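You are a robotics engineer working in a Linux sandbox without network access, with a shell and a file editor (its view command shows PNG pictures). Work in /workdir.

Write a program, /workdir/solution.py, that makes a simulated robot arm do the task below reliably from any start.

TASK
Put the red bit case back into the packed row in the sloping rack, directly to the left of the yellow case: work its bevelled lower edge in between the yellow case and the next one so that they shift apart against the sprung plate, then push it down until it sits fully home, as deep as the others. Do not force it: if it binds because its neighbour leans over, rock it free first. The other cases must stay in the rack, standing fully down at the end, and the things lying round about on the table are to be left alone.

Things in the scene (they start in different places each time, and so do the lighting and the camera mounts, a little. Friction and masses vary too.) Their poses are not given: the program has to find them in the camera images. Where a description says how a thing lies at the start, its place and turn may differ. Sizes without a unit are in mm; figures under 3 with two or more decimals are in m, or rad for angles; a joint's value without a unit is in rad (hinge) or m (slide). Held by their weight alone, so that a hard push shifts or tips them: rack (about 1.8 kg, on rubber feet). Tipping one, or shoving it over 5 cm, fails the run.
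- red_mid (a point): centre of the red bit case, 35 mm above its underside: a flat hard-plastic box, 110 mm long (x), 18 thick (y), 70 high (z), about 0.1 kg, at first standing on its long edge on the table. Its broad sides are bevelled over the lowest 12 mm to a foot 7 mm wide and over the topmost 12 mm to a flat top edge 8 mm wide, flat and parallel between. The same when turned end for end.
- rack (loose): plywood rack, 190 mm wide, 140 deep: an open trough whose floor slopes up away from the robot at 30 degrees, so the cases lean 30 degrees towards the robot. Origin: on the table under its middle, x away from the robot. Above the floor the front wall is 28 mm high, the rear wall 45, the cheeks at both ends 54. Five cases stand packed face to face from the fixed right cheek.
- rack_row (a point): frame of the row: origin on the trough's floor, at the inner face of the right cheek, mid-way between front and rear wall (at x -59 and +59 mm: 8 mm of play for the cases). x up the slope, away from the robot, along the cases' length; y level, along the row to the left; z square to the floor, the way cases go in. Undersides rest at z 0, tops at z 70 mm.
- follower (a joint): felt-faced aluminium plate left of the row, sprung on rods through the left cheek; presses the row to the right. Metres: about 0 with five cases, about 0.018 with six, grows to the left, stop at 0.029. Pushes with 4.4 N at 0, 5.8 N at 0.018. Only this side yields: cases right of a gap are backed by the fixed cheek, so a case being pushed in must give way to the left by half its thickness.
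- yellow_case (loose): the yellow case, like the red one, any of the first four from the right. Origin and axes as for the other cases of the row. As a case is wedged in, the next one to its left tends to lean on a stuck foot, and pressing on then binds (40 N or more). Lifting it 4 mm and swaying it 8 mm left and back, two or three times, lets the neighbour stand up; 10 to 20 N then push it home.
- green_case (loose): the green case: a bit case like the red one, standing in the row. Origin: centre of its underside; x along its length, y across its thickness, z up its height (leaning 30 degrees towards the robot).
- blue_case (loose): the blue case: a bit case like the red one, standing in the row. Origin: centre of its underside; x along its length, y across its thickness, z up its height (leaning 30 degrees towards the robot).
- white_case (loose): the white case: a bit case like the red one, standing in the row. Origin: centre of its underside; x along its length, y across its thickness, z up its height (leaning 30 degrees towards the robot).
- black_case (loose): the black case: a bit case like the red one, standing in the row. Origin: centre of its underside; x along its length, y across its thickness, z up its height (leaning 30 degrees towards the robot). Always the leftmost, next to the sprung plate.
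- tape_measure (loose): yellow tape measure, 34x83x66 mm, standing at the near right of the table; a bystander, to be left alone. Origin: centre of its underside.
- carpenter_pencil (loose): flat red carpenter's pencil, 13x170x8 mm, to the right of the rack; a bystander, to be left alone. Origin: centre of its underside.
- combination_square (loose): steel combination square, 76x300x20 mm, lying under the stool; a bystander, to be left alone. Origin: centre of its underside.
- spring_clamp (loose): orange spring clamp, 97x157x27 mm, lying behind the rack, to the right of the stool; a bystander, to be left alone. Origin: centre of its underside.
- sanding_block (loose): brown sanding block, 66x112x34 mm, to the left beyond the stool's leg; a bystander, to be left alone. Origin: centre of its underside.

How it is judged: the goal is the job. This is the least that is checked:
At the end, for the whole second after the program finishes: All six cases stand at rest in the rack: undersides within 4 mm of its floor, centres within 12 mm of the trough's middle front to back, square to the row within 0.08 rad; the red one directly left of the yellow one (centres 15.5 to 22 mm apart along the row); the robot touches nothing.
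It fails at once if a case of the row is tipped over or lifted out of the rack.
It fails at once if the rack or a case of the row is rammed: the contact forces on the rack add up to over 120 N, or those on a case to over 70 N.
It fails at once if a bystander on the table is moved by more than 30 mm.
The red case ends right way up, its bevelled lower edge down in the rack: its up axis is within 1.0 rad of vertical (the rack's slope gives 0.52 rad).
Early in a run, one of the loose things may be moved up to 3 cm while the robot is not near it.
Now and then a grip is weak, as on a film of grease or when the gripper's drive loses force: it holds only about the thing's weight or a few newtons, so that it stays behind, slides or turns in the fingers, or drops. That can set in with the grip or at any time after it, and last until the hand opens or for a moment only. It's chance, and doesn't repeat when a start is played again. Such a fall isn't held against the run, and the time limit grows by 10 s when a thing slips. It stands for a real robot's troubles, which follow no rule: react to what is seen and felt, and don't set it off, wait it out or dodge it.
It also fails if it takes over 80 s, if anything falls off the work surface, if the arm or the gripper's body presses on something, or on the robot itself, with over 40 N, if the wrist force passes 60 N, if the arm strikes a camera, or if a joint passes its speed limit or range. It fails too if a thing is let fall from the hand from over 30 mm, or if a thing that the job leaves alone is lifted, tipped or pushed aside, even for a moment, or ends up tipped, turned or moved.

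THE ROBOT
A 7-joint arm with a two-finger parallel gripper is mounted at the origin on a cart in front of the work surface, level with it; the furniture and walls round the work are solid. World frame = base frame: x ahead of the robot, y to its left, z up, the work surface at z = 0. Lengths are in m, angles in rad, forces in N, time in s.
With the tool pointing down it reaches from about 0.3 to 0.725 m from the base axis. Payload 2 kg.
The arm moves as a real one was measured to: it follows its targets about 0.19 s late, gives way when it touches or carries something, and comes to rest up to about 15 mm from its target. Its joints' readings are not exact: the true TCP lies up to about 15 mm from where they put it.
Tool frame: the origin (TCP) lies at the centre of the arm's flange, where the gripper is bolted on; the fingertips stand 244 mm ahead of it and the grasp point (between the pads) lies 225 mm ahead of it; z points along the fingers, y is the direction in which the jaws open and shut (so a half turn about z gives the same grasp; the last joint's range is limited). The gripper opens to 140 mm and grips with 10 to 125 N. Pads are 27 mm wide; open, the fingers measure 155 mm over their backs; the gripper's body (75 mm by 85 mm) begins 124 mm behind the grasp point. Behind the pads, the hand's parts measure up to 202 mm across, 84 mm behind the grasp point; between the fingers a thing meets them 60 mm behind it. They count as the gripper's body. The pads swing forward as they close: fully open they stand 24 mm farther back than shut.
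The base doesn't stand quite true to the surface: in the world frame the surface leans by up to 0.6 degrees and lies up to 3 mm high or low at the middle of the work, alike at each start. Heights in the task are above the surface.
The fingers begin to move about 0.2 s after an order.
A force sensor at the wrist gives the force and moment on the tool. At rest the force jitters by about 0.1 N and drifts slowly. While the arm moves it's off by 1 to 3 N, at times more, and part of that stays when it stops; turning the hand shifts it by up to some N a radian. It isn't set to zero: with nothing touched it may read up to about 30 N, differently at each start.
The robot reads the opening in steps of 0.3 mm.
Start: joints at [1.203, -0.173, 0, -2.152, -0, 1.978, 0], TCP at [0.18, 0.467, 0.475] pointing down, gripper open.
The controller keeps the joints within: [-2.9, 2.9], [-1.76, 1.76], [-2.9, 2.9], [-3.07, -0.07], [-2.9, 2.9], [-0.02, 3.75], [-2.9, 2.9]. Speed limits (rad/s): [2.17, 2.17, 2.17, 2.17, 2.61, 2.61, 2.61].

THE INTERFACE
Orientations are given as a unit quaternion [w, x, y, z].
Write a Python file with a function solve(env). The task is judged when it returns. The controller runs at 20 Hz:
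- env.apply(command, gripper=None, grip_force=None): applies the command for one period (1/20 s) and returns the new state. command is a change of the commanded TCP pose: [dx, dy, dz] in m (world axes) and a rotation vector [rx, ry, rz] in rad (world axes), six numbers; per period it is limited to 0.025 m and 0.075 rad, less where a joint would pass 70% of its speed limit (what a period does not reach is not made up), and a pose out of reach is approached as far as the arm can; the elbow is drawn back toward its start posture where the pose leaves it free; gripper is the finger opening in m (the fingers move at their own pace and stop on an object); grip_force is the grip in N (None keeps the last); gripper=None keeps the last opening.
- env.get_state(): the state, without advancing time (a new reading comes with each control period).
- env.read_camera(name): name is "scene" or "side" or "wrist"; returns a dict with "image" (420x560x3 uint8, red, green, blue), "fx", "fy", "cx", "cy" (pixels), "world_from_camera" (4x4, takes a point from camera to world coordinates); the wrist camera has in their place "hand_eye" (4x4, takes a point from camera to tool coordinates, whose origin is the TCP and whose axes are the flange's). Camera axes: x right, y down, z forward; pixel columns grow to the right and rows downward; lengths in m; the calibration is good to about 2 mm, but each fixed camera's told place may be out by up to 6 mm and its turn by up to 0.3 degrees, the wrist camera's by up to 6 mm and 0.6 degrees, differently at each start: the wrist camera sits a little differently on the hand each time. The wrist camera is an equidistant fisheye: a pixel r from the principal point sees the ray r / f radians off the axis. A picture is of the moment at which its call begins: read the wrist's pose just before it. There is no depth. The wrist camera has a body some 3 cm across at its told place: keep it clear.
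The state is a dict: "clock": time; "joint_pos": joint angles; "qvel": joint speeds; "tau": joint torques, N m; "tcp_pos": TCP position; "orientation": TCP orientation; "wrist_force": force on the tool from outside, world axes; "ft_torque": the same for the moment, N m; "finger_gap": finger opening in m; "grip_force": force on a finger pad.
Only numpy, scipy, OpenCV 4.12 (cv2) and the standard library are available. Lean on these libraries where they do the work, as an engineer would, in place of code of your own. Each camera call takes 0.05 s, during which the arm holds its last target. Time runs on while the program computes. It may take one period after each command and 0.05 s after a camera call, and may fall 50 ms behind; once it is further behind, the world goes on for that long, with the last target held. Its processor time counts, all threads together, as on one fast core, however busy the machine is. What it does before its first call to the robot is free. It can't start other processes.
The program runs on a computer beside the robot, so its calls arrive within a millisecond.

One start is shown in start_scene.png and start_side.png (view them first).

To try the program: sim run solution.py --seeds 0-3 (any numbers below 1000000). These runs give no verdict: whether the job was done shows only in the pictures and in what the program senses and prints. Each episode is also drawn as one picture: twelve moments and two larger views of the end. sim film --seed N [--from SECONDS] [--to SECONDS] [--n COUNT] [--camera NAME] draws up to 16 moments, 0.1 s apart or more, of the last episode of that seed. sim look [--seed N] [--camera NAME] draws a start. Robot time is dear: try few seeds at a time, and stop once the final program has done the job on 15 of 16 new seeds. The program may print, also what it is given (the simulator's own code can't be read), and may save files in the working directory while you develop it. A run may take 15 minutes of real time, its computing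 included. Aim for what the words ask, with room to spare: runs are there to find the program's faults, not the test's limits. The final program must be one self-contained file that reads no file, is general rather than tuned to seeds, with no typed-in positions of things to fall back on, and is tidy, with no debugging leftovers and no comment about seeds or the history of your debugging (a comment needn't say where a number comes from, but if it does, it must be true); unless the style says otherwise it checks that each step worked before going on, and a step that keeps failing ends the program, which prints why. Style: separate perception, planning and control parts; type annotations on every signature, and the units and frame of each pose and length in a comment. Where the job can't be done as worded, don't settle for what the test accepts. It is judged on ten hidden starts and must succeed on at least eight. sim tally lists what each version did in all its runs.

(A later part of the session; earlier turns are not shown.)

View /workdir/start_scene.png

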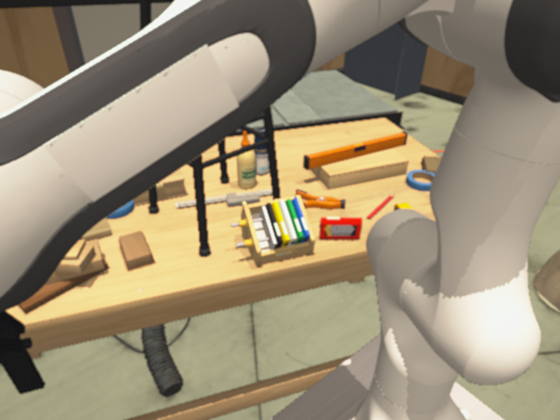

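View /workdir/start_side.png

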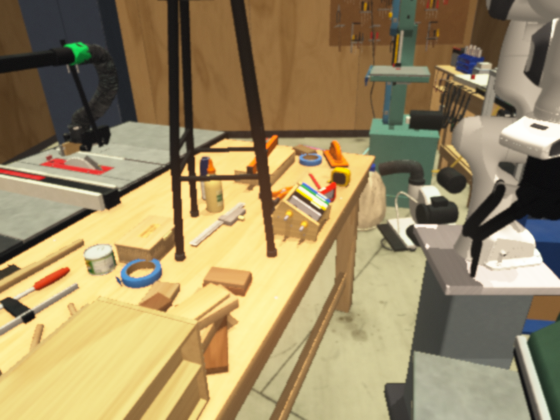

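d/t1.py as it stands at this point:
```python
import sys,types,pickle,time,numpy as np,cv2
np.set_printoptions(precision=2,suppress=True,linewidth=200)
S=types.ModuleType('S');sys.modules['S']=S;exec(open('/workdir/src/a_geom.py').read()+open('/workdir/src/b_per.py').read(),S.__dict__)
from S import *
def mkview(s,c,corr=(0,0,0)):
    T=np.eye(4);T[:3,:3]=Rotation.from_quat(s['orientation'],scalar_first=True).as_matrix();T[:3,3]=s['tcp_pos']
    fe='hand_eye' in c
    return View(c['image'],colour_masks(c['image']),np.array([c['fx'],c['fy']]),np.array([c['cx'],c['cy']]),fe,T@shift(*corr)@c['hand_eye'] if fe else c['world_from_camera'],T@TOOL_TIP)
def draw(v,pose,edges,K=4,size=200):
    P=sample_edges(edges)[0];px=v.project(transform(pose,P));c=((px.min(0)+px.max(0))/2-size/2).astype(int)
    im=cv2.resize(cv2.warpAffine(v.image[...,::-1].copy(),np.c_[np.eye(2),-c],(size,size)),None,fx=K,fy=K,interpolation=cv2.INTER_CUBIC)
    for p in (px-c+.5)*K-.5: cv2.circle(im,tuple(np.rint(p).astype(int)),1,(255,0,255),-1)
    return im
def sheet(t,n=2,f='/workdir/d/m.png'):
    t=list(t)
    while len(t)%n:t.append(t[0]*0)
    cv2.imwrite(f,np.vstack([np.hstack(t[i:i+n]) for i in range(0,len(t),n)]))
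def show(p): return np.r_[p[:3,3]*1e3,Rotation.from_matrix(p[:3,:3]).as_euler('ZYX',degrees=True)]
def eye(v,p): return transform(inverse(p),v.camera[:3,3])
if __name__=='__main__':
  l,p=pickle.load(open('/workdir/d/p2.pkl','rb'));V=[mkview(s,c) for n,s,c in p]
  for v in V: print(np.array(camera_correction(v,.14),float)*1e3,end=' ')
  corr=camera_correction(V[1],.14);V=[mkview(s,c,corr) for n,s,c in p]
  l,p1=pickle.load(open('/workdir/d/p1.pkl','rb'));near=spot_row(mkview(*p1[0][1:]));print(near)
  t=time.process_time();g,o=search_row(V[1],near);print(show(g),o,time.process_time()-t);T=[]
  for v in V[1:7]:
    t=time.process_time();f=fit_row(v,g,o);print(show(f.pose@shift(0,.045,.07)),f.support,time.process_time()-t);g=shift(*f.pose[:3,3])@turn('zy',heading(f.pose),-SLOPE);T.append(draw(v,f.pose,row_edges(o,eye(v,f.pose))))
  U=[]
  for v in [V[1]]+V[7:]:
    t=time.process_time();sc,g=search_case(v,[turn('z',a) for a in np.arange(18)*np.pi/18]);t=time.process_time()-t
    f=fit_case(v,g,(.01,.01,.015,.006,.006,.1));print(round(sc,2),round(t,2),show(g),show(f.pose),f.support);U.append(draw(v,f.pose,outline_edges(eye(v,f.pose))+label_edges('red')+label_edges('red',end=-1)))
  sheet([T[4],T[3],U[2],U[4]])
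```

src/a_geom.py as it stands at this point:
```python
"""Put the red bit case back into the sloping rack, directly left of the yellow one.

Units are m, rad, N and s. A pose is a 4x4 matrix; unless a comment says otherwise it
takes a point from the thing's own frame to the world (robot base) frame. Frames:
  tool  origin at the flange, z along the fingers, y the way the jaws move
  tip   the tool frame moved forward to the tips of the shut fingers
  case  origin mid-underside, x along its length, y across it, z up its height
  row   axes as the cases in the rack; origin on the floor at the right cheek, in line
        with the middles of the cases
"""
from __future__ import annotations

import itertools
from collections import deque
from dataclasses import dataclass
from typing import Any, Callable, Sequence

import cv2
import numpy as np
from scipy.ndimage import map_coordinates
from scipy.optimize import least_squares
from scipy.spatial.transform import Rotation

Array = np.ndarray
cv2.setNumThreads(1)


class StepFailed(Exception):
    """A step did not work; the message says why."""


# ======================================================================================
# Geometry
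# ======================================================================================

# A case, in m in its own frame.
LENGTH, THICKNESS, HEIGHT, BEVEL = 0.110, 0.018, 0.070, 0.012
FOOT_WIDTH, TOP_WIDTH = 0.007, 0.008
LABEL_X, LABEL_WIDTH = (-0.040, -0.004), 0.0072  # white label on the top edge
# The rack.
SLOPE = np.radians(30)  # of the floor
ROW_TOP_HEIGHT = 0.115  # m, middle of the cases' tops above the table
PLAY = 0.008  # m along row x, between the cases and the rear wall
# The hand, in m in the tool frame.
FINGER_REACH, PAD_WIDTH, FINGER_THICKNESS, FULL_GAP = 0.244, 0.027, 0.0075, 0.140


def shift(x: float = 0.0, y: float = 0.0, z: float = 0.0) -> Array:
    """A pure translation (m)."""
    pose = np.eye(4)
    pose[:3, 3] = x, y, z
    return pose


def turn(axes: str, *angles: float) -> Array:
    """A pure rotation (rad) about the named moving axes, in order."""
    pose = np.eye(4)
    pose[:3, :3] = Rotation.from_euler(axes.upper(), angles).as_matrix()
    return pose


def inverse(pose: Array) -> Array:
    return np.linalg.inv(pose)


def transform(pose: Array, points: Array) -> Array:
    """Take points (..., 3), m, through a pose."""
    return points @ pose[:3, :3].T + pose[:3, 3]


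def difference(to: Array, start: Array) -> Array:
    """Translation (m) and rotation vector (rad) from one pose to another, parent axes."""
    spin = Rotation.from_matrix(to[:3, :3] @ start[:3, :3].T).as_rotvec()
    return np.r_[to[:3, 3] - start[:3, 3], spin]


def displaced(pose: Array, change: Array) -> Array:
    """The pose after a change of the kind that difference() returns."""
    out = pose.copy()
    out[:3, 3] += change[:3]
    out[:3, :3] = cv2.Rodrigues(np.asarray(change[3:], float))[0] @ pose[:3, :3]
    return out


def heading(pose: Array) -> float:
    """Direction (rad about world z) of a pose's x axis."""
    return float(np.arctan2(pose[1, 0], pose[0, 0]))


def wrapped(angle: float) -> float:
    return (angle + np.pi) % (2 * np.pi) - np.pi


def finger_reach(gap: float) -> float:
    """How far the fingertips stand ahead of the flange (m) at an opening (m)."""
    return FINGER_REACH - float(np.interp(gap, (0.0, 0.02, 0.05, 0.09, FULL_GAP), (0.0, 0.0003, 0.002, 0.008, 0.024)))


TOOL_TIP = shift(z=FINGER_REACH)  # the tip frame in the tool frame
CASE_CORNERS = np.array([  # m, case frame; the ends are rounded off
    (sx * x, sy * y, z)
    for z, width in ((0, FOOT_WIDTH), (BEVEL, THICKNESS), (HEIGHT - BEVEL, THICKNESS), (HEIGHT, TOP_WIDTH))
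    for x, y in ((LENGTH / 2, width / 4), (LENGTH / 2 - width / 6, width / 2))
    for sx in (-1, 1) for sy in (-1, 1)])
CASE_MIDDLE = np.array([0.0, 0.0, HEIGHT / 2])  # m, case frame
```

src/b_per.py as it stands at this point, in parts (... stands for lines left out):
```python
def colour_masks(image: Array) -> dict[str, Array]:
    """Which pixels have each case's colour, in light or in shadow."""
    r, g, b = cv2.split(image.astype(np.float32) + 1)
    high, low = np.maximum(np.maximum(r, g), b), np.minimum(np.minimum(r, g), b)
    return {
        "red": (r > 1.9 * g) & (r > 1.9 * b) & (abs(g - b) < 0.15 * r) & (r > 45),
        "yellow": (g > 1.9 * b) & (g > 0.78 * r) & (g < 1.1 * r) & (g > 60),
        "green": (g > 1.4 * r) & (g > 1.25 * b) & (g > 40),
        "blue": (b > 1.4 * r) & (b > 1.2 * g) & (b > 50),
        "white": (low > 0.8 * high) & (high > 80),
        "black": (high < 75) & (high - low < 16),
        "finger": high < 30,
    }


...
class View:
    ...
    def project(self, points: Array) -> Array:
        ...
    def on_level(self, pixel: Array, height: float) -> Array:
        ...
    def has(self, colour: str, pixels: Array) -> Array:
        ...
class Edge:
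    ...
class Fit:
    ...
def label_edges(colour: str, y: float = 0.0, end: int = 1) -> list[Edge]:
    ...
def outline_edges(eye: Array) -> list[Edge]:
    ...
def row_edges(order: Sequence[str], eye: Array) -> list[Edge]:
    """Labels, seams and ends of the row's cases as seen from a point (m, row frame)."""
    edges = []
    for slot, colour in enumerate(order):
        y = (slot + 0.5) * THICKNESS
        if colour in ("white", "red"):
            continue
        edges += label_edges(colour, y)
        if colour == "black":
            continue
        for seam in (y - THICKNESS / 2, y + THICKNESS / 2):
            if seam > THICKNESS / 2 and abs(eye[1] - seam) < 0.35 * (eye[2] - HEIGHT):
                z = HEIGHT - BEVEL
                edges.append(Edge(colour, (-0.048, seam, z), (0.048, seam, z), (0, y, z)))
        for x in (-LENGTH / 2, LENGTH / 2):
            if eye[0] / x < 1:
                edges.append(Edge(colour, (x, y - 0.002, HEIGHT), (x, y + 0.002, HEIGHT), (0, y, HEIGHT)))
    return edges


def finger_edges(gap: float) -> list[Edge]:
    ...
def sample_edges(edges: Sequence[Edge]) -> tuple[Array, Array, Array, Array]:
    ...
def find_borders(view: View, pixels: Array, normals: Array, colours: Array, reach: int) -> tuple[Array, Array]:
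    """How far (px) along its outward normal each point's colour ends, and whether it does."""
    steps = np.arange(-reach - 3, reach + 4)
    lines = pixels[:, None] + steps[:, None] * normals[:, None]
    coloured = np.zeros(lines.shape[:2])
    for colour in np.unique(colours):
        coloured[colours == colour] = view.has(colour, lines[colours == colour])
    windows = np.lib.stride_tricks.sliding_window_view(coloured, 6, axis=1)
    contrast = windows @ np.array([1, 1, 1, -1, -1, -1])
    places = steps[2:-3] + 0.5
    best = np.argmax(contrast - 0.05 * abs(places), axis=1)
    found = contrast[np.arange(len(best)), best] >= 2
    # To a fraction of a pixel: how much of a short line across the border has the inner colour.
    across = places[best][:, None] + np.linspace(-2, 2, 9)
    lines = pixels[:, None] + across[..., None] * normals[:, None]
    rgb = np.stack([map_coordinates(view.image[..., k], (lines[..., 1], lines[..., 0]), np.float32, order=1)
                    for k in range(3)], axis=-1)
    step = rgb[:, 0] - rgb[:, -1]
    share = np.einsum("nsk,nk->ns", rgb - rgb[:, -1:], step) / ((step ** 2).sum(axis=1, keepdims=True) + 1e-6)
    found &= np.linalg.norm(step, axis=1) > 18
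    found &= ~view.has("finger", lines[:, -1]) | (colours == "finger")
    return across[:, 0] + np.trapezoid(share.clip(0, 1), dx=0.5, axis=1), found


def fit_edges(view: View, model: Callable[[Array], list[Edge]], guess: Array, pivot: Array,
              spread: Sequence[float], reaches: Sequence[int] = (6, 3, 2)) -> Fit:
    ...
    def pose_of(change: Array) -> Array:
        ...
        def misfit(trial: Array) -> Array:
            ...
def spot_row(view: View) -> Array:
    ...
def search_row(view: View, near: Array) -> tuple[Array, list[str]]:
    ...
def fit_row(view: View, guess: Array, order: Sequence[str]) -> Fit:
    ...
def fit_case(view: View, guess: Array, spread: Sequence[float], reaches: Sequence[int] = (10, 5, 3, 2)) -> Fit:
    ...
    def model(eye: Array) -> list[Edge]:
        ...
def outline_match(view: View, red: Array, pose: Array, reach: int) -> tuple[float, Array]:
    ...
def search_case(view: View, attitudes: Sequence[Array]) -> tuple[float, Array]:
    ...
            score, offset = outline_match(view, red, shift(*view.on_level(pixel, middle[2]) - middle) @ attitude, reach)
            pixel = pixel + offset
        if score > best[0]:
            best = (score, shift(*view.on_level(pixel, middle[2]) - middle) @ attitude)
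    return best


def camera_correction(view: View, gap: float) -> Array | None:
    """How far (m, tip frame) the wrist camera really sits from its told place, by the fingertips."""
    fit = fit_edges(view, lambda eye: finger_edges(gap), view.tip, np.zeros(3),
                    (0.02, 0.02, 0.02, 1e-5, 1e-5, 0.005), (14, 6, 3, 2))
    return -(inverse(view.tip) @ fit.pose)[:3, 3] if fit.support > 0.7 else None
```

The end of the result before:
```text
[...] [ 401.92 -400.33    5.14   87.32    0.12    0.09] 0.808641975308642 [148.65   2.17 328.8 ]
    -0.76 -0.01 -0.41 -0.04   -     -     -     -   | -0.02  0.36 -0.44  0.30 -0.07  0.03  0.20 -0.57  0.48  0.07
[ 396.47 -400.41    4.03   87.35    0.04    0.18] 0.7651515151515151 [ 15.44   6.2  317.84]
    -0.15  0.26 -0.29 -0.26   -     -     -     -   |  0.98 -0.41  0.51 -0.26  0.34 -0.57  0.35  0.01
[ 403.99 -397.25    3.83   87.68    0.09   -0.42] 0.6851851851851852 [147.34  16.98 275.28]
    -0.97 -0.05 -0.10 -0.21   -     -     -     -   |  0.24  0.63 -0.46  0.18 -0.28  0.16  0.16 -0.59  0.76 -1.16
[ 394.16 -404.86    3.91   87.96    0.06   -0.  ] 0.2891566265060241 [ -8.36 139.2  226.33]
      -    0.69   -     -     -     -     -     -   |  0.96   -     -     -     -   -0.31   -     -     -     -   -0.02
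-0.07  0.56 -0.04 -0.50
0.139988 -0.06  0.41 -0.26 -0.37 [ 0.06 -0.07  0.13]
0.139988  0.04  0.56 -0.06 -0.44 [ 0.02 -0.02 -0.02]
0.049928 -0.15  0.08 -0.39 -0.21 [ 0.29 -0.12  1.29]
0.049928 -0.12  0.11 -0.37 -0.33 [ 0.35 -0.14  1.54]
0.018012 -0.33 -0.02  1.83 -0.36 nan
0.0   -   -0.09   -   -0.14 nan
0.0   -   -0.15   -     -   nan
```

```bash
cd /workdir; python3 - <<'E'
s=open('src/a_geom.py').read()
s=s.replace("(-0.040, -0.004), 0.0072","(-0.0392, -0.005), 0.007")
open('src/a_geom.py','w').write(s)
s=open('src/b_per.py').read()
s=s.replace("for x in (-LENGTH / 2, LENGTH / 2):\n            if eye","for x in (-0.0546, 0.0546):\n            if eye")
s=s[:s.index('def camera_correction')]+'''def camera_correction(view: View, gap: float) -> Array | None:
    """The move (tip frame) that takes the wrist camera from its told pose to where the fingertips put it."""
    fit = fit_edges(view, lambda eye: finger_edges(gap), view.tip, np.zeros(3),
                    (0.02, 0.02, 0.02, 1e-5, 1e-5, 0.03), (16, 6, 3, 2))
    return inverse(fit.pose) @ view.tip if fit.support > 0.7 else None

'''
open('src/b_per.py','w').write(s)
s=open('d/t1.py').read()
s=s.replace("corr=(0,0,0)","corr=np.eye(4)").replace("T@shift(*corr)@c","T@TOOL_TIP@corr@inverse(TOOL_TIP)@c")
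open('d/t1.py','w').write(s)
E
cat > src/c_plan.py <<'E'

# ======================================================================================
# Planning
# ======================================================================================

GRIP_DEPTH = 0.023  # m, fingertips below the case's top edge
GRIP_LEAN = 0.26  # rad, of the hand along the case: half the rack's slope, which keeps the elbow open
HOVER = 0.010  # m, the case's foot above the row's tops before it goes in
TRAVEL_HEIGHT = 0.225  # m, world z of the fingertips at which a held case clears the rack
WEDGE_DEPTHS = (0.0033, BEVEL, 2 * BEVEL)  # m, depths of the foot at which the bevels change contact
WEDGE_SHIFTS = (0.0, 0.004, THICKNESS / 2)  # m, how far left the case has given way by then


def hand_on_case(depth: float) -> Array:
    """Tip pose in the case frame, with the fingertips a depth (m) below the top edge."""
    return shift(z=HEIGHT - depth) @ turn("yx", GRIP_LEAN, np.pi)


def raised(pose: Array, height: float) -> Array:
    """The same pose at another height (m, world z)."""
    return shift(z=height - pose[2, 3]) @ pose


def survey_pose(row_top: Array, swing: float = 0.0) -> Array:
    """Tip pose that shows the wrist camera the row (m, world), swung about the base (rad)."""
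    bearing = np.arctan2(row_top[1], row_top[0]) + swing
    return turn("z", bearing) @ shift(np.hypot(row_top[0], row_top[1]) - 0.03, 0, 0.24) @ turn("yx", -0.2, np.pi)


def facing_for_grasp(case: Array, row: Array) -> Array:
    """The case's pose, or the same turned end for end, whichever is better to take it by.

    That is the smaller turn of the wrist, but beyond the rack, where the stool's leg
    stands, the hand leans away to the right.
    """
    beyond = np.hypot(*case[:2, 3]) > np.hypot(*row[:2, 3]) + 0.02
    wanted = np.arctan2(case[1, 3], case[0, 3]) - (1.1 if beyond else 0.2)
    return case if abs(wrapped(heading(case) - wanted)) < np.pi / 2 else case @ turn("z", np.pi)


def slot_pose(seam: float, depth: float) -> Array:
    """The case's pose in the row frame, its foot a depth (m) below the tops at a seam (m, row y)."""
    return shift(PLAY / 2, seam + float(np.interp(depth, WEDGE_DEPTHS, WEDGE_SHIFTS)), HEIGHT - depth)

E
cat > src/d_ctl.py <<'E'

# ======================================================================================
# Control
# ======================================================================================

PERIOD = 0.05  # s
# The arm's links as modified Denavit-Hartenberg rows: a (m), d (m), alpha (quarter turns).
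LINKS = ((0, 0.333, 0), (0, 0, -1), (0, 0.316, 1), (0.0825, 0, 1), (-0.0825, 0.384, -1), (0, 0, 1), (0.088, 0.107, 1))
JOINT_SPEEDS = 0.5 * np.array([2.17, 2.17, 2.17, 2.17, 2.61, 2.61, 2.61])  # rad/s, half the limits
# A model of how the arm follows its target: springs and dampers at the flange
# (N/m, N m/rad, and per speed) and at the joints, and dry friction in the joints (N m).
FLANGE_SPRINGS, JOINT_SPRINGS = np.diag([400] * 3 + [15] * 3), np.diag([40, 30, 50, 25, 35, 25, 10])
FLANGE_DAMPERS, JOINT_DAMPERS = np.diag([37] * 3 + [2] * 3), np.diag([4, 6, 5, 5, 3, 2, 1])
JOINT_FRICTION = np.array([0.75, 0.85, 0.57, 0.79, 0.86, 0.80, 0.35])


def jacobians(joints: Array) -> tuple[Array, Array]:
    """The Jacobians (world axes) of the flange and of the tip at joint angles (rad)."""
    frame, frames = np.eye(4), []
    for (a, d, quarters), angle in zip(LINKS, joints):
        ca, sa, c, s = float(quarters == 0), quarters, np.cos(angle), np.sin(angle)
        frame = frame @ np.array([[c, -s, 0, a], [s * ca, c * ca, -sa, -d * sa], [s * sa, c * sa, ca, d * ca], [0, 0, 0, 1]])
        frames.append(frame)
    axes, origins = np.array(frames)[:, :3, 2], np.array(frames)[:, :3, 3]
    flange, tip = (np.vstack([np.cross(axes, pose[:3, 3] - origins).T, axes.T]) for pose in (frame, frame @ TOOL_TIP))
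    return flange, tip


class Robot:
    """Servos the tip frame to reference poses against the joints' friction; takes pictures."""

    def __init__(self, env: Any) -> None:
        self.env = env
        self.state = env.get_state()
        self.reference = self.tip  # tip pose being followed
        self.recent = deque([self.reference] * 5, maxlen=5)  # references over the arm's lag
        self.command = self.reference @ inverse(TOOL_TIP)  # flange pose last sent
        self.trim = np.zeros(6)  # N and N m at the tip, world axes: integral of the pose error
        self.force_zero = self.state["wrist_force"]  # N, world axes
        self.opening, self.grip = FULL_GAP, 20.0  # m and N, as ordered
        self.camera_fix = np.eye(4)  # see camera_correction

    @property
    def tip(self) -> Array:
        """Pose of the tip frame, by the joints' readings."""
        flange = shift(*self.state["tcp_pos"])
        flange[:3, :3] = Rotation.from_quat(self.state["orientation"], scalar_first=True).as_matrix()
        return flange @ TOOL_TIP

    @property
    def force(self) -> Array:
        """Force on the hand (N, world axes) since the last tare."""
        return self.state["wrist_force"] - self.force_zero

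    @property
    def gap(self) -> float:
        """Finger opening (m)."""
        return self.state["finger_gap"]

    def step(self, reference: Array, thrust: Array | None = None) -> None:
        """Follow a tip pose for one period, bearing on with an extra force (N, world axes)."""
        flange, tip_jacobian = jacobians(self.state["joint_pos"])
        to_joints = np.linalg.pinv(tip_jacobian)
        compliance = np.linalg.inv(flange.T @ FLANGE_SPRINGS @ flange + JOINT_SPRINGS)
        speeds = to_joints @ difference(reference, self.reference) / PERIOD
        self.reference = reference
        self.recent.append(reference)
        tip = self.tip
        gain = 0.7 * PERIOD / (1 + (abs(speeds).max() / 0.15) ** 2)
        self.trim += gain * np.linalg.solve(tip_jacobian @ compliance @ tip_jacobian.T, difference(self.recent[0], tip))
        self.trim = self.trim.clip(-6, 6)
        to_go = to_joints @ (difference(reference, tip) - 0.15 * tip_jacobian @ self.state["qvel"])
        torque = (tip_jacobian.T @ self.trim + JOINT_FRICTION * (to_go / 0.001).clip(-1, 1)
                  + 0.5 * (flange.T @ FLANGE_DAMPERS @ flange + JOINT_DAMPERS) @ speeds)
        if thrust is not None:
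            torque += tip_jacobian[:3].T @ thrust
        change = difference(displaced(reference @ inverse(TOOL_TIP), flange @ compliance @ torque), self.command)
        # Stay inside what the controller passes on, so that its target remains known.
        change /= max(1.0, np.linalg.norm(change[:3]) / 0.024, np.linalg.norm(change[3:]) / 0.072,
                      (abs(np.linalg.pinv(flange) @ change) / (1.3 * JOINT_SPEEDS * PERIOD)).max())
        self.command = displaced(self.command, change)
        self.state = self.env.apply(change, gripper=self.opening, grip_force=self.grip)

    def wait(self, seconds: float) -> None:
        for _ in range(round(seconds / PERIOD)):
            self.step(self.reference)

    def settle(self, tolerance: float = 0.001, patience: float = 1.2) -> None:
        """Hold until the tip rests within a tolerance (m) of its reference, or patience (s) runs out."""
        steady = 0
        for _ in range(round(patience / PERIOD)):
            self.step(self.reference)
            error = difference(self.reference, self.tip)
            close = np.linalg.norm(error[:3]) < tolerance and np.linalg.norm(error[3:]) < 6 * tolerance
            steady = steady + 1 if close else 0
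            if steady >= 3:
                return

    def path_to(self, goal: Array, speed: float) -> list[Array]:
        """Tip poses, one a period, along a smooth straight move at up to a speed (m/s)."""
        start = self.reference
        change = difference(goal, start)
        distance, angle = np.linalg.norm(change[:3]), np.linalg.norm(change[3:])
        duration = max(0.25, 1.5 * distance / speed, 1.5 * angle / 1.2, np.sqrt(6 * distance / 1.2), np.sqrt(6 * angle / 4))
        joints = self.state["joint_pos"].copy()
        for _ in range(6):
            rates = np.linalg.pinv(jacobians(joints)[1]) @ change
            duration = max(duration, 1.5 * (abs(rates) / JOINT_SPEEDS).max())
            joints += rates / 6
        shares = np.linspace(0, 1, int(np.ceil(duration / PERIOD)) + 1)[1:]
        return [displaced(start, change * u * u * (3 - 2 * u)) for u in shares]

    def move(self, goal: Array, speed: float = 0.35) -> None:
        """Move the tip straight to a pose at up to a speed (m/s)."""
        for pose in self.path_to(goal, speed):
            self.step(pose)

    def tare(self) -> None:
        readings = []
        for _ in range(3):
            self.step(self.reference)
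            readings.append(self.state["wrist_force"])
        self.force_zero = np.mean(readings, axis=0)

    def set_fingers(self, opening: float, grip: float = 20.0) -> None:
        """Order an opening (m) and a grip (N), and wait until the fingers have stopped."""
        self.opening, self.grip = opening, grip
        gaps: deque[float] = deque(maxlen=4)
        self.wait(0.2)
        for _ in range(50):
            self.step(self.reference)
            gaps.append(self.gap)
            if len(gaps) == gaps.maxlen and np.ptp(gaps) < 0.0004:
                return

    def look(self, name: str = "wrist") -> View:
        self.state = self.env.get_state()
        tip = self.tip
        shot = self.env.read_camera(name)
        fisheye = "hand_eye" in shot
        camera = tip @ self.camera_fix @ inverse(TOOL_TIP) @ shot["hand_eye"] if fisheye else shot["world_from_camera"]
        return View(shot["image"], colour_masks(shot["image"]), np.array([shot["fx"], shot["fy"]]),
                    np.array([shot["cx"], shot["cy"]]), fisheye, camera, tip)

    def press(self, pose_at: Callable[[float], Array], depth_now: Callable[[], float], goal: float,
              down: Array, limit: float, speed: float = 0.025) -> bool:
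        """Advance along a path to a depth (m) at a speed (m/s); False if a force limit (N) stops it first.

        pose_at gives the tip pose at a depth, depth_now the depth reached, and down is
        the path's unit direction in world axes. The force felt is fed forward, as the
        arm is too soft to press otherwise.
        """
        depth, bearing = depth_now(), 0.0
        reached: deque[float] = deque(maxlen=30)
        while True:
            reached.append(depth_now())
            felt = -float(self.force @ down)
            stalled = len(reached) == reached.maxlen and reached[-1] - reached[0] < 0.0005
            if reached[-1] > goal - 0.0007 or felt > limit or np.linalg.norm(self.force) > limit + 10 or stalled:
                self.bearing = bearing
                return reached[-1] > goal - 0.0007
            bearing += 0.6 * (0.9 * max(felt - 1.0, 0.0) - bearing)
            depth = min(depth + speed * PERIOD, reached[-1] + 0.006, goal + 0.002)
            self.step(pose_at(depth), bearing * down)

E
cat > src/e_task.py <<'E'

class Job:
    def __init__(self, env: Any) -> None:
        self.robot = Robot(env)

    def run(self):
        r = self.robot
        def say(*a): print('%.1f' % r.state['clock'], *a)
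        def sh(p): return np.round(np.r_[p[:3,3]*1e3,Rotation.from_matrix(p[:3,:3]).as_euler('ZYX',degrees=True)],1)
        near = spot_row(r.look("scene"))
        r.move(turn("z", 0.4) @ shift(0.44, 0, 0.25) @ turn("x", np.pi), 0.5)
        r.move(survey_pose(near), 0.5); r.settle(0.004)
        r.camera_fix = camera_correction(r.look(), r.gap); say('fix', sh(r.camera_fix))
        v = r.look()
        g, order = search_row(v, spot_row(v)); f = fit_row(v, g, order); row = f.pose; say(order, sh(row), f.support)
        seam = (order.index("yellow") + 1) * THICKNESS
        sc, case = search_case(v, [turn("z", a) for a in np.arange(18) * np.pi / 18]); say('case', sc, sh(case))
        case = facing_for_grasp(case, row)
        r.opening = 0.05
        r.move(raised(case @ hand_on_case(0), 0.2)); r.move(case @ hand_on_case(-0.04)); r.settle(0.003)
        v = r.look(); sc, case = search_case(v, [turn("z", heading(case) + a) for a in np.arange(-3, 4) * 0.07])
        f = fit_case(v, case, (.01, .01, .015, .006, .006, .1), (10, 7, 4, 2, 2)); case = f.pose; say('case', sc, sh(case), f.support)
        r.move(case @ hand_on_case(-0.008)); r.settle(0.0015)
        f = fit_case(r.look(), case, (.004, .004, .004, .004, .004, .03), (5, 3, 2)); case = f.pose; say('case', sh(case), f.support)
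        r.move(case @ hand_on_case(GRIP_DEPTH), 0.08); r.settle(); r.tare(); r.look()
        r.set_fingers(0.0, 70); say('grip', r.gap, r.state['grip_force'], r.force)
        held = inverse(r.tip) @ case; say('held0', sh(inverse(held)))
        def check():
            v = r.look(); f = fit_case(v, v.tip @ held, (.004, .002, .004, .006, .02, .01), (6, 3, 2)); h = inverse(v.tip) @ f.pose
            say('held', sh(inverse(h)), f.support, r.force, r.gap); return v, h
        check()
        r.move(shift(z=0.015) @ r.reference); r.settle(0.002); _, held = check()
        r.move(raised(r.reference, TRAVEL_HEIGHT))
        r.move(raised(row @ slot_pose(seam, -0.04) @ inverse(held), TRAVEL_HEIGHT))
        for d in (-0.03, -HOVER, -HOVER/2):
            r.move(row @ slot_pose(seam, d) @ inverse(held)); r.settle()
            v, held = check(); f = fit_row(v, row, order); row = f.pose; say('row', sh(row), f.support, sh(inverse(row) @ v.tip @ held), seam)
        r.move(row @ slot_pose(seam, d) @ inverse(held)); r.settle(0.0006); r.tare()
        down = -row[:3, 2]
        def dn():
            p = inverse(row) @ r.tip @ held
            print('   %.2f' % r.state['clock'], sh(p), np.round(r.force @ row[:3, :3], 1), round(r.gap*1e3,1)); return HEIGHT - p[2, 3]
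        ok = r.press(lambda d: row @ slot_pose(seam, d) @ inverse(held), dn, 0.040, down, 22); say('press', ok)
        r.reference = r.tip; r.wait(0.3); v, held = check()
        if not ok: return
        r.set_fingers(0.03); r.look()
        depth = dn()
        r.move(row @ slot_pose(seam, depth) @ hand_on_case(-0.012)); r.look(); r.set_fingers(0.0); r.tare(); r.look()
        held = inverse(hand_on_case(-0.0035))
        ok = r.press(lambda d: row @ slot_pose(seam, d) @ inverse(held), dn, 0.08, down, 25); say('press', ok)
        r.look()
        r.move(row @ slot_pose(seam, 0.07) @ hand_on_case(-0.04)); r.set_fingers(0.14); r.look()


def solve(env: Any) -> None:
    Job(env).run()
E
cat > src/z_rec.py <<'E'

_solve = solve
def solve(env):
    import pickle, traceback
    np.set_printoptions(precision=2, suppress=True, linewidth=200)
    log, pics = [], []
    class Rec:
        def get_state(s): return env.get_state()
        def apply(s, c, gripper=None, grip_force=None):
            st = env.apply(c, gripper=gripper, grip_force=grip_force); log.append((np.array(c), gripper, st)); return st
        def read_camera(s, n):
            st = env.get_state(); c = env.read_camera(n); pics.append((n, st, c)); return c
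    try: _solve(Rec())
    except Exception: traceback.print_exc()
    name = 'd/r_%06d.pkl' % (abs(log[0][2]['wrist_force'][0]) * 1e4)
    pickle.dump((log, pics), open(name, 'wb')); print('REC', name)
E
cat > b.sh <<'E'
cd /workdir; cat src/[a-e]_*.py > solution.py; cat solution.py src/z_rec.py > dev.py; python3 -c "import dev"
E
cat > d/sheet.py <<'E'
import sys,pickle,cv2,numpy as np
l,p=pickle.load(open(sys.argv[1],'rb'));t=[]
if len(sys.argv)>2: p=[x for x in p if float(sys.argv[2])<=x[1]['clock']<=float(sys.argv[3])]
if len(p)>20: p=[p[i] for i in np.linspace(0,len(p)-1,20).astype(int)]
for n,s,c in p:
    im=c['image'][...,::-1].copy()[40:,70:510].copy();cv2.putText(im,'%.1f'%s['clock'],(5,25),0,.8,(255,255,0),2);t.append(im)
while len(t)%4:t.append(t[0]*0)
cv2.imwrite('/workdir/d/m.png',np.vstack([np.hstack(t[i:i+4]) for i in range(0,len(t),4)]))
E
sh b.sh && sim run dev.py --seeds 1 | tee d/out.txt; python3 d/sheet.py $(grep REC d/out.txt | awk '{print $2}')
```

View /workdir/d/m.png

```text
seed 1: ran (4.3 s)
  peaks (forces smoothed over 0.04 s; joint_speed as a share of its limit): {'wrist_N': 1.96, 'joint_speed': 0.3}
  printed:
    Traceback (most recent call last):
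      File "/workdir/dev.py", line 674, in solve
        try: _solve(Rec())
             ~~~~~~^^^^^^^
      File "/workdir/dev.py", line 661, in solve
        Job(env).run()
        ~~~~~~~~~~~~^^
      File "/workdir/dev.py", line 618, in run
        r.camera_fix = camera_correction(r.look(), r.gap); say('fix', sh(r.camera_fix))
                                                                      ~~^^^^^^^^^^^^^^
      File "/workdir/dev.py", line 614, in sh
        def sh(p): return np.round(np.r_[p[:3,3]*1e3,Rotation.from_matrix(p[:3,:3]).as_euler('ZYX',degrees=True)],1)
                                         ~^^^^^^
    TypeError: 'NoneType' object is not subscriptable
    REC d/r_022520.pkl
seed 1 drawn, picture: /workdir/pics/film_5_1.png
1 run
```

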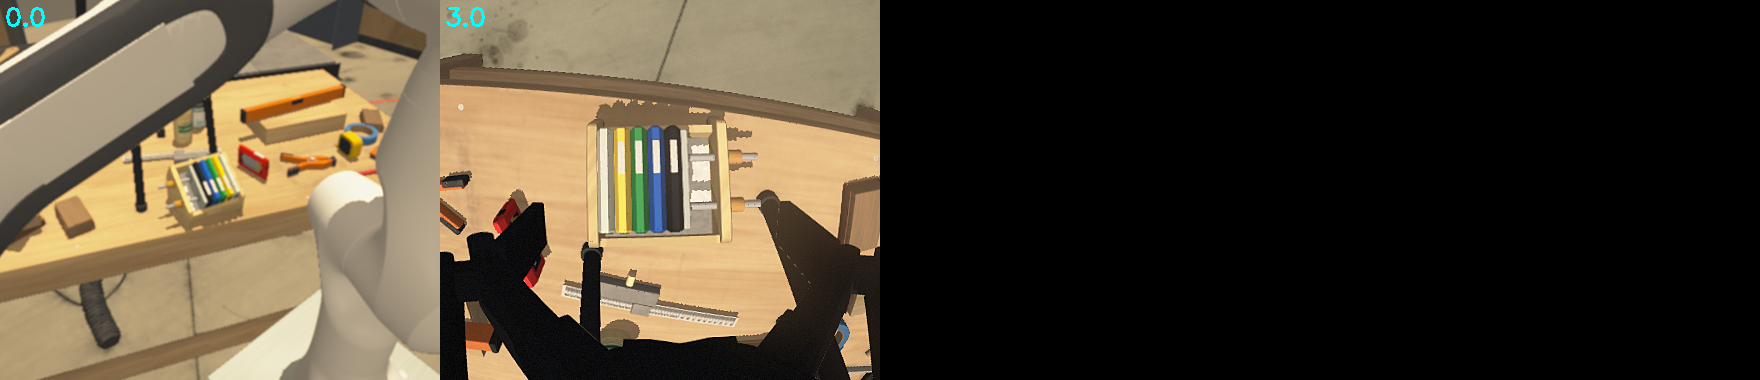

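```bash
cd /workdir; rm pics/look_*; for s in $(seq 0 35); do sim look --seed $s --camera wrist; done | awk '{print $2}' > d/wl.txt; python3 -c "
import cv2,numpy as np
t=[cv2.imread(f) for f in open('d/wl.txt').read().split()]
for i,im in enumerate(t): print(i,im[285:292,160:167].mean((0,1)).round(),im[285:292,440:447].mean((0,1)).round(),im[405:412,300:307].mean((0,1)).round(),im[150:160,260:270].mean((0,1)).round(),im[405:418,290:320].std((0,1)).round(1))
t=[cv2.resize(i,None,fx=.5,fy=.5,interpolation=cv2.INTER_AREA) for i in t]
cv2.imwrite('d/m.png',np.vstack([np.hstack(t[i:i+6]) for i in range(0,36,6)]))"
```

View /workdir/d/m.png

```text
0 [18. 16. 15.] [18. 16. 16.] [17. 15. 15.] [155. 167. 176.] [3.3 3.8 3.8]
1 [16. 15. 15.] [26. 31. 26.] [17. 16. 15.] [165. 184. 179.] [3.4 3.7 3.6]
2 [17. 15. 16.] [13. 11. 11.] [14. 12. 13.] [162. 179. 177.] [3.7 3.8 4. ]
3 [18. 19. 17.] [19. 19. 18.] [19. 18. 17.] [188. 207. 207.] [3.4 3.5 3.6]
4 [26. 26. 26.] [21. 24. 20.] [18. 17. 16.] [184. 173. 167.] [3.6 3.6 3.8]
5 [15. 15. 14.] [15. 14. 14.] [17. 16. 16.] [210. 196. 187.] [4.3 4.2 4.5]
6 [13. 12. 11.] [11. 10. 10.] [12. 12. 11.] [159. 153. 150.] [4.3 4.3 4.5]
7 [12. 12. 11.] [12. 12. 11.] [12. 10. 11.] [172. 166. 163.] [4.  4.2 3.9]
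8 [16. 14. 14.] [16. 15. 14.] [16. 14. 14.] [200. 184. 178.] [3.6 3.7 3.8]
9 [33. 35. 35.] [24. 27. 22.] [21. 20. 19.] [172. 165. 161.] [3.3 3.4 3.5]
10 [16. 16. 15.] [15. 15. 15.] [17. 14. 15.] [158. 177. 173.] [3.4 3.7 3.7]
11 [14. 12. 13.] [20. 17. 19.] [15. 15. 15.] [163. 177. 182.] [3.6 3.7 3.7]
12 [17. 15. 15.] [19. 17. 16.] [15. 14. 14.] [195. 188. 184.] [3.6 3.9 3.9]
13 [31. 34. 36.] [23. 26. 22.] [19. 18. 18.] [193. 195. 193.] [3.2 3.2 3.3]
14 [22. 25. 27.] [22. 26. 22.] [22. 23. 24.] [153. 169. 173.] [3.1 3.3 3.4]
15 [42. 43. 43.] [22. 24. 19.] [23. 21. 21.] [169. 160. 156.] [3.3 3.6 3.6]
16 [34. 36. 35.] [27. 32. 25.] [32. 30. 29.] [175. 165. 161.] [3.2 3.2 3.1]
17 [15. 14. 14.] [15. 14. 13.] [16. 15. 14.] [183. 184. 175.] [3.3 3.6 3.5]
18 [15. 15. 15.] [16. 15. 16.] [15. 15. 15.] [156. 175. 183.] [3.8 3.9 3.6]
19 [56. 66. 66.] [17. 16. 15.] [18. 17. 17.] [198. 198. 191.] [3.1 3.5 3.4]
20 [31. 34. 37.] [20. 18. 19.] [24. 24. 24.] [153. 168. 178.] [2.9 2.9 3. ]
21 [14. 13. 12.] [14. 13. 14.] [13. 12. 12.] [193. 187. 184.] [3.7 4.1 3.9]
22 [12. 12. 12.] [12. 11. 12.] [13. 12. 11.] [177. 167. 161.] [3.9 4.1 4. ]
23 [18. 17. 17.] [16. 15. 16.] [17. 17. 17.] [164. 188. 201.] [3.1 3.3 3.3]
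24 [ 96. 100. 101.] [11. 11. 10.] [14. 12. 13.] [175. 167. 164.] [3.7 4.1 3.9]
25 [15. 14. 14.] [25. 23. 23.] [12. 12. 10.] [151. 168. 166.] [3.9 4.2 4.1]
26 [17. 16. 14.] [17. 15. 16.] [17. 15. 16.] [196. 190. 187.] [3.3 3.5 3.3]
27 [17. 14. 14.] [17. 14. 15.] [16. 15. 15.] [196. 187. 183.] [3.4 3.7 3.5]
28 [14. 13. 12.] [14. 13. 12.] [17. 14. 15.] [183. 179. 177.] [3.2 3.7 3.5]
29 [13. 11. 11.] [12. 10. 10.] [14. 12. 12.] [151. 162. 158.] [3.7 4.1 4. ]
30 [15. 13. 13.] [20. 18. 18.] [17. 15. 16.] [176. 187. 185.] [4.8 4.9 5.2]
31 [11. 11. 11.] [11. 10. 11.] [12. 11. 10.] [180. 172. 165.] [4.1 4.1 4.1]
32 [14. 13. 14.] [15. 13. 12.] [14. 13. 13.] [191. 186. 183.] [3.8 3.9 3.9]
33 [15. 13. 14.] [15. 13. 14.] [14. 14. 14.] [174. 172. 172.] [4.1 4.  4. ]
34 [14. 14. 14.] [13. 13. 13.] [15. 14. 13.] [187. 178. 172.] [3.7 3.8 3.7]
35 [10. 10. 11.] [11. 10. 11.] [12. 12. 12.] [161. 168. 163.] [4.1 4.4 4.3]
```

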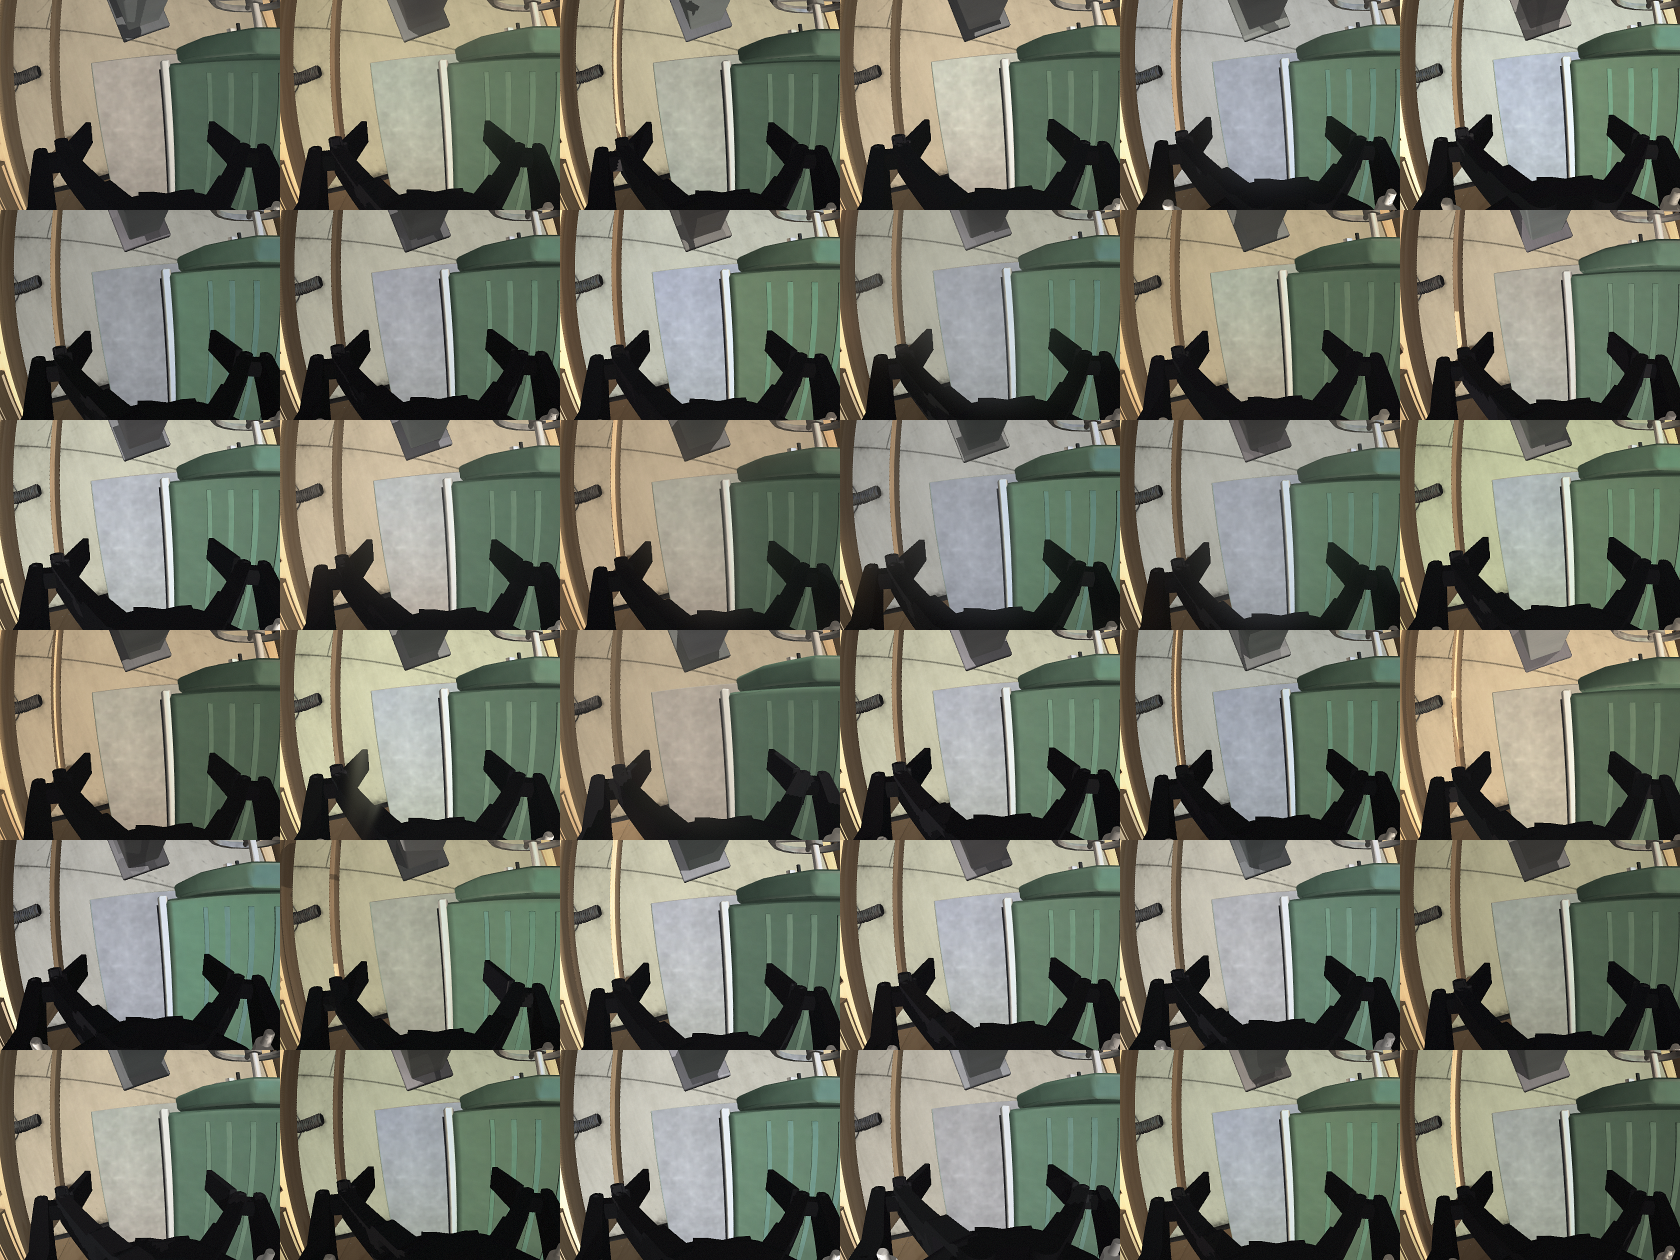

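```bash
cd /workdir; python3 - <<'E'
s=open('src/b_per.py').read()
s=s.replace('''    return {
        "red"''','''    smooth, patch = cv2.blur(high, (3, 3)), np.ones((15, 15), np.uint8)
    darkest, brightest = cv2.erode(smooth, patch), cv2.dilate(smooth, patch)
    return {
        "red"''')
s=s.replace('''(low > 0.8 * high)''','''(low > 0.72 * high)''').replace("(high < 75) & (high - low < 16)","(high < 85) & (high - low < 25)")
s=s.replace('''"finger": high < 30,''','''"finger": (high < 90) & (high < 0.6 * darkest + 0.4 * brightest) & (darkest < 0.6 * brightest),''')
s=s.replace('''    found &= ~view.has("finger", lines[:, -1]) | (colours == "finger")''','''    found &= ~(view.has("black", lines[:, -1]) & (colours == "red"))  # cut off by a finger''')
open('src/b_per.py','w').write(s)
s=open('src/e_task.py').read()
s=s.replace("        sc, case = search_case(v, [turn(\"z\", a)","        r.move(survey_pose(near, -0.33), 0.5); r.settle(0.004); v = r.look()\n        sc, case = search_case(v, [turn(\"z\", a)")
open('src/e_task.py','w').write(s)
E
cd d; python3 -c "
from t1 import *
for f in ('r_022520.pkl','p2.pkl'):
  l,p=pickle.load(open(f,'rb'))
  for n,s,c in p[:4]:
    if n=='wrist':
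      v=mkview(s,c);x=camera_correction(v,.14);print(None if x is None else show(x))
"; cd ..; sh b.sh && sim run dev.py --seeds 1 | tee d/out.txt; python3 d/sheet.py $(grep REC d/out.txt | awk '{print $2}')
```

View /workdir/d/m.png

```text
None
[-3.42  2.03  2.82  0.2   0.   -0.  ]
[-3.46  2.1   2.71  0.28 -0.   -0.  ]
[-3.29  2.09  2.69  0.38 -0.    0.  ]
[-3.44  2.1   2.75  0.26 -0.   -0.  ]
seed 1: ran (4.3 s)
  peaks (forces smoothed over 0.04 s; joint_speed as a share of its limit): {'wrist_N': 1.96, 'joint_speed': 0.3}
  printed:
    Traceback (most recent call last):
      File "/workdir/dev.py", line 677, in solve
        try: _solve(Rec())
             ~~~~~~^^^^^^^
      File "/workdir/dev.py", line 664, in solve
        Job(env).run()
        ~~~~~~~~~~~~^^
      File "/workdir/dev.py", line 620, in run
        r.camera_fix = camera_correction(r.look(), r.gap); say('fix', sh(r.camera_fix))
                                                                      ~~^^^^^^^^^^^^^^
      File "/workdir/dev.py", line 616, in sh
        def sh(p): return np.round(np.r_[p[:3,3]*1e3,Rotation.from_matrix(p[:3,:3]).as_euler('ZYX',degrees=True)],1)
                                         ~^^^^^^
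    TypeError: 'NoneType' object is not subscriptable
    REC d/r_022520.pkl
seed 1 drawn, picture: /workdir/pics/film_6_1.png
1 run
```

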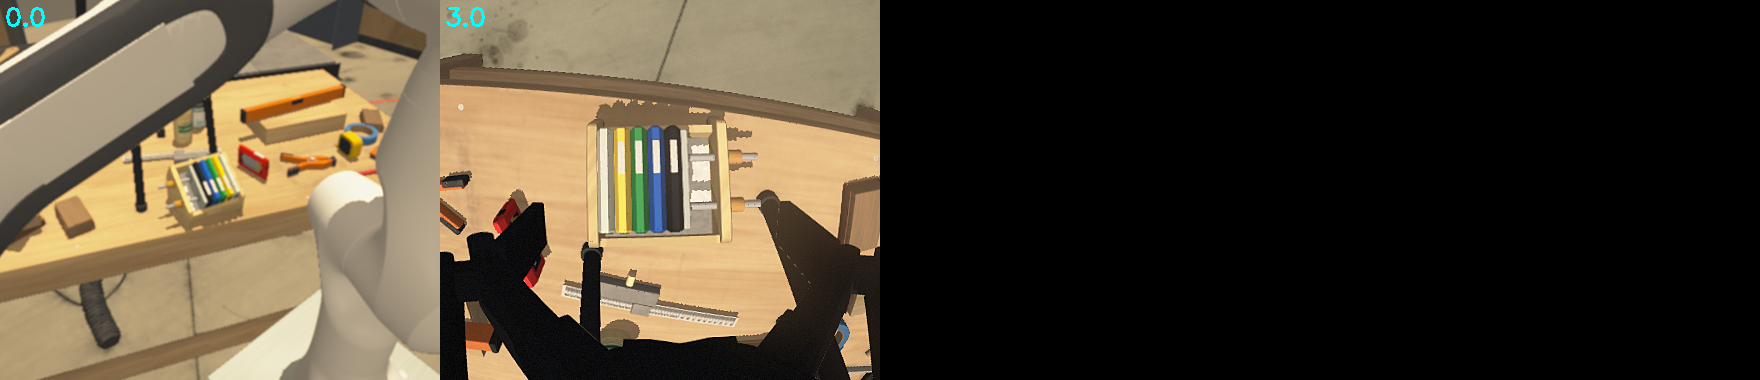

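```bash
cd /workdir; sed -i 's/(16, 6, 3, 2))/(18, 18, 8, 3, 2))/' src/b_per.py; cd d; python3 -c "
from t1 import *
l,p=pickle.load(open('p2.pkl','rb'));n,s,c=p[0]
for f in open('wl.txt').read().split():
      c['image']=cv2.imread(f)[...,::-1].copy();v=mkview(s,c);x=camera_correction(v,.14);print(None if x is None else show(x)[:4],end='; ')
"
```

```text
[-3.42  2.03  2.82  0.2 ]; [-2.42 -3.31  2.12  0.19]; [-4.42  2.1   0.55 -0.5 ]; [0.11 0.63 3.89 0.01]; [ 1.36  0.82 -3.3   0.22]; [ 4.38  2.36 -1.02 -0.29]; [-0.76  2.43  5.79  0.19]; [-0.43 -0.58  3.    0.21]; [-1.67 -0.79  2.73 -0.27]; [ 0.49  3.49  2.92 -0.05]; [-3.07 -3.29 -1.9   0.16]; [-4.49  3.32 -0.67 -0.27]; [ 1.66 -0.03  5.16 -0.05]; [-0.03  4.29  4.13 -0.27]; [-2.73  1.89  2.06 -0.04]; [-0.01 -4.86  5.16 -0.04]; [-3.5   0.12  4.43 -0.26]; [ 3.25  0.18  5.43 -0.23]; [-3.85  1.69  5.19 -0.25]; [-1.2  -2.23  1.21 -0.51]; [-0.24  0.87  3.47  0.2 ]; [ 1.74  1.53  3.24 -0.  ]; [-1.51  1.78 -0.67  0.19]; [-1.8   1.72  6.28 -0.23]; [ 5.07 -3.95 -0.56  0.17]; [-2.28 -3.41  1.63  0.41]; [-4.95 -0.77  2.66 -0.5 ]; [ 0.65  4.97 -0.55 -0.02]; [ 3.27 -1.52 -0.65 -0.23]; [-3.39  1.2   3.91  0.43]; [-2.89  0.42 -1.37  0.2 ]; [ 2.68  5.72  2.29 -0.47]; [ 0.15 -0.34  3.9  -0.47]; [ 5.61  0.6   0.51 -0.47]; [-3.34 -1.03  2.17 -0.03]; [-3.55  1.58 -2.87  0.33];
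```

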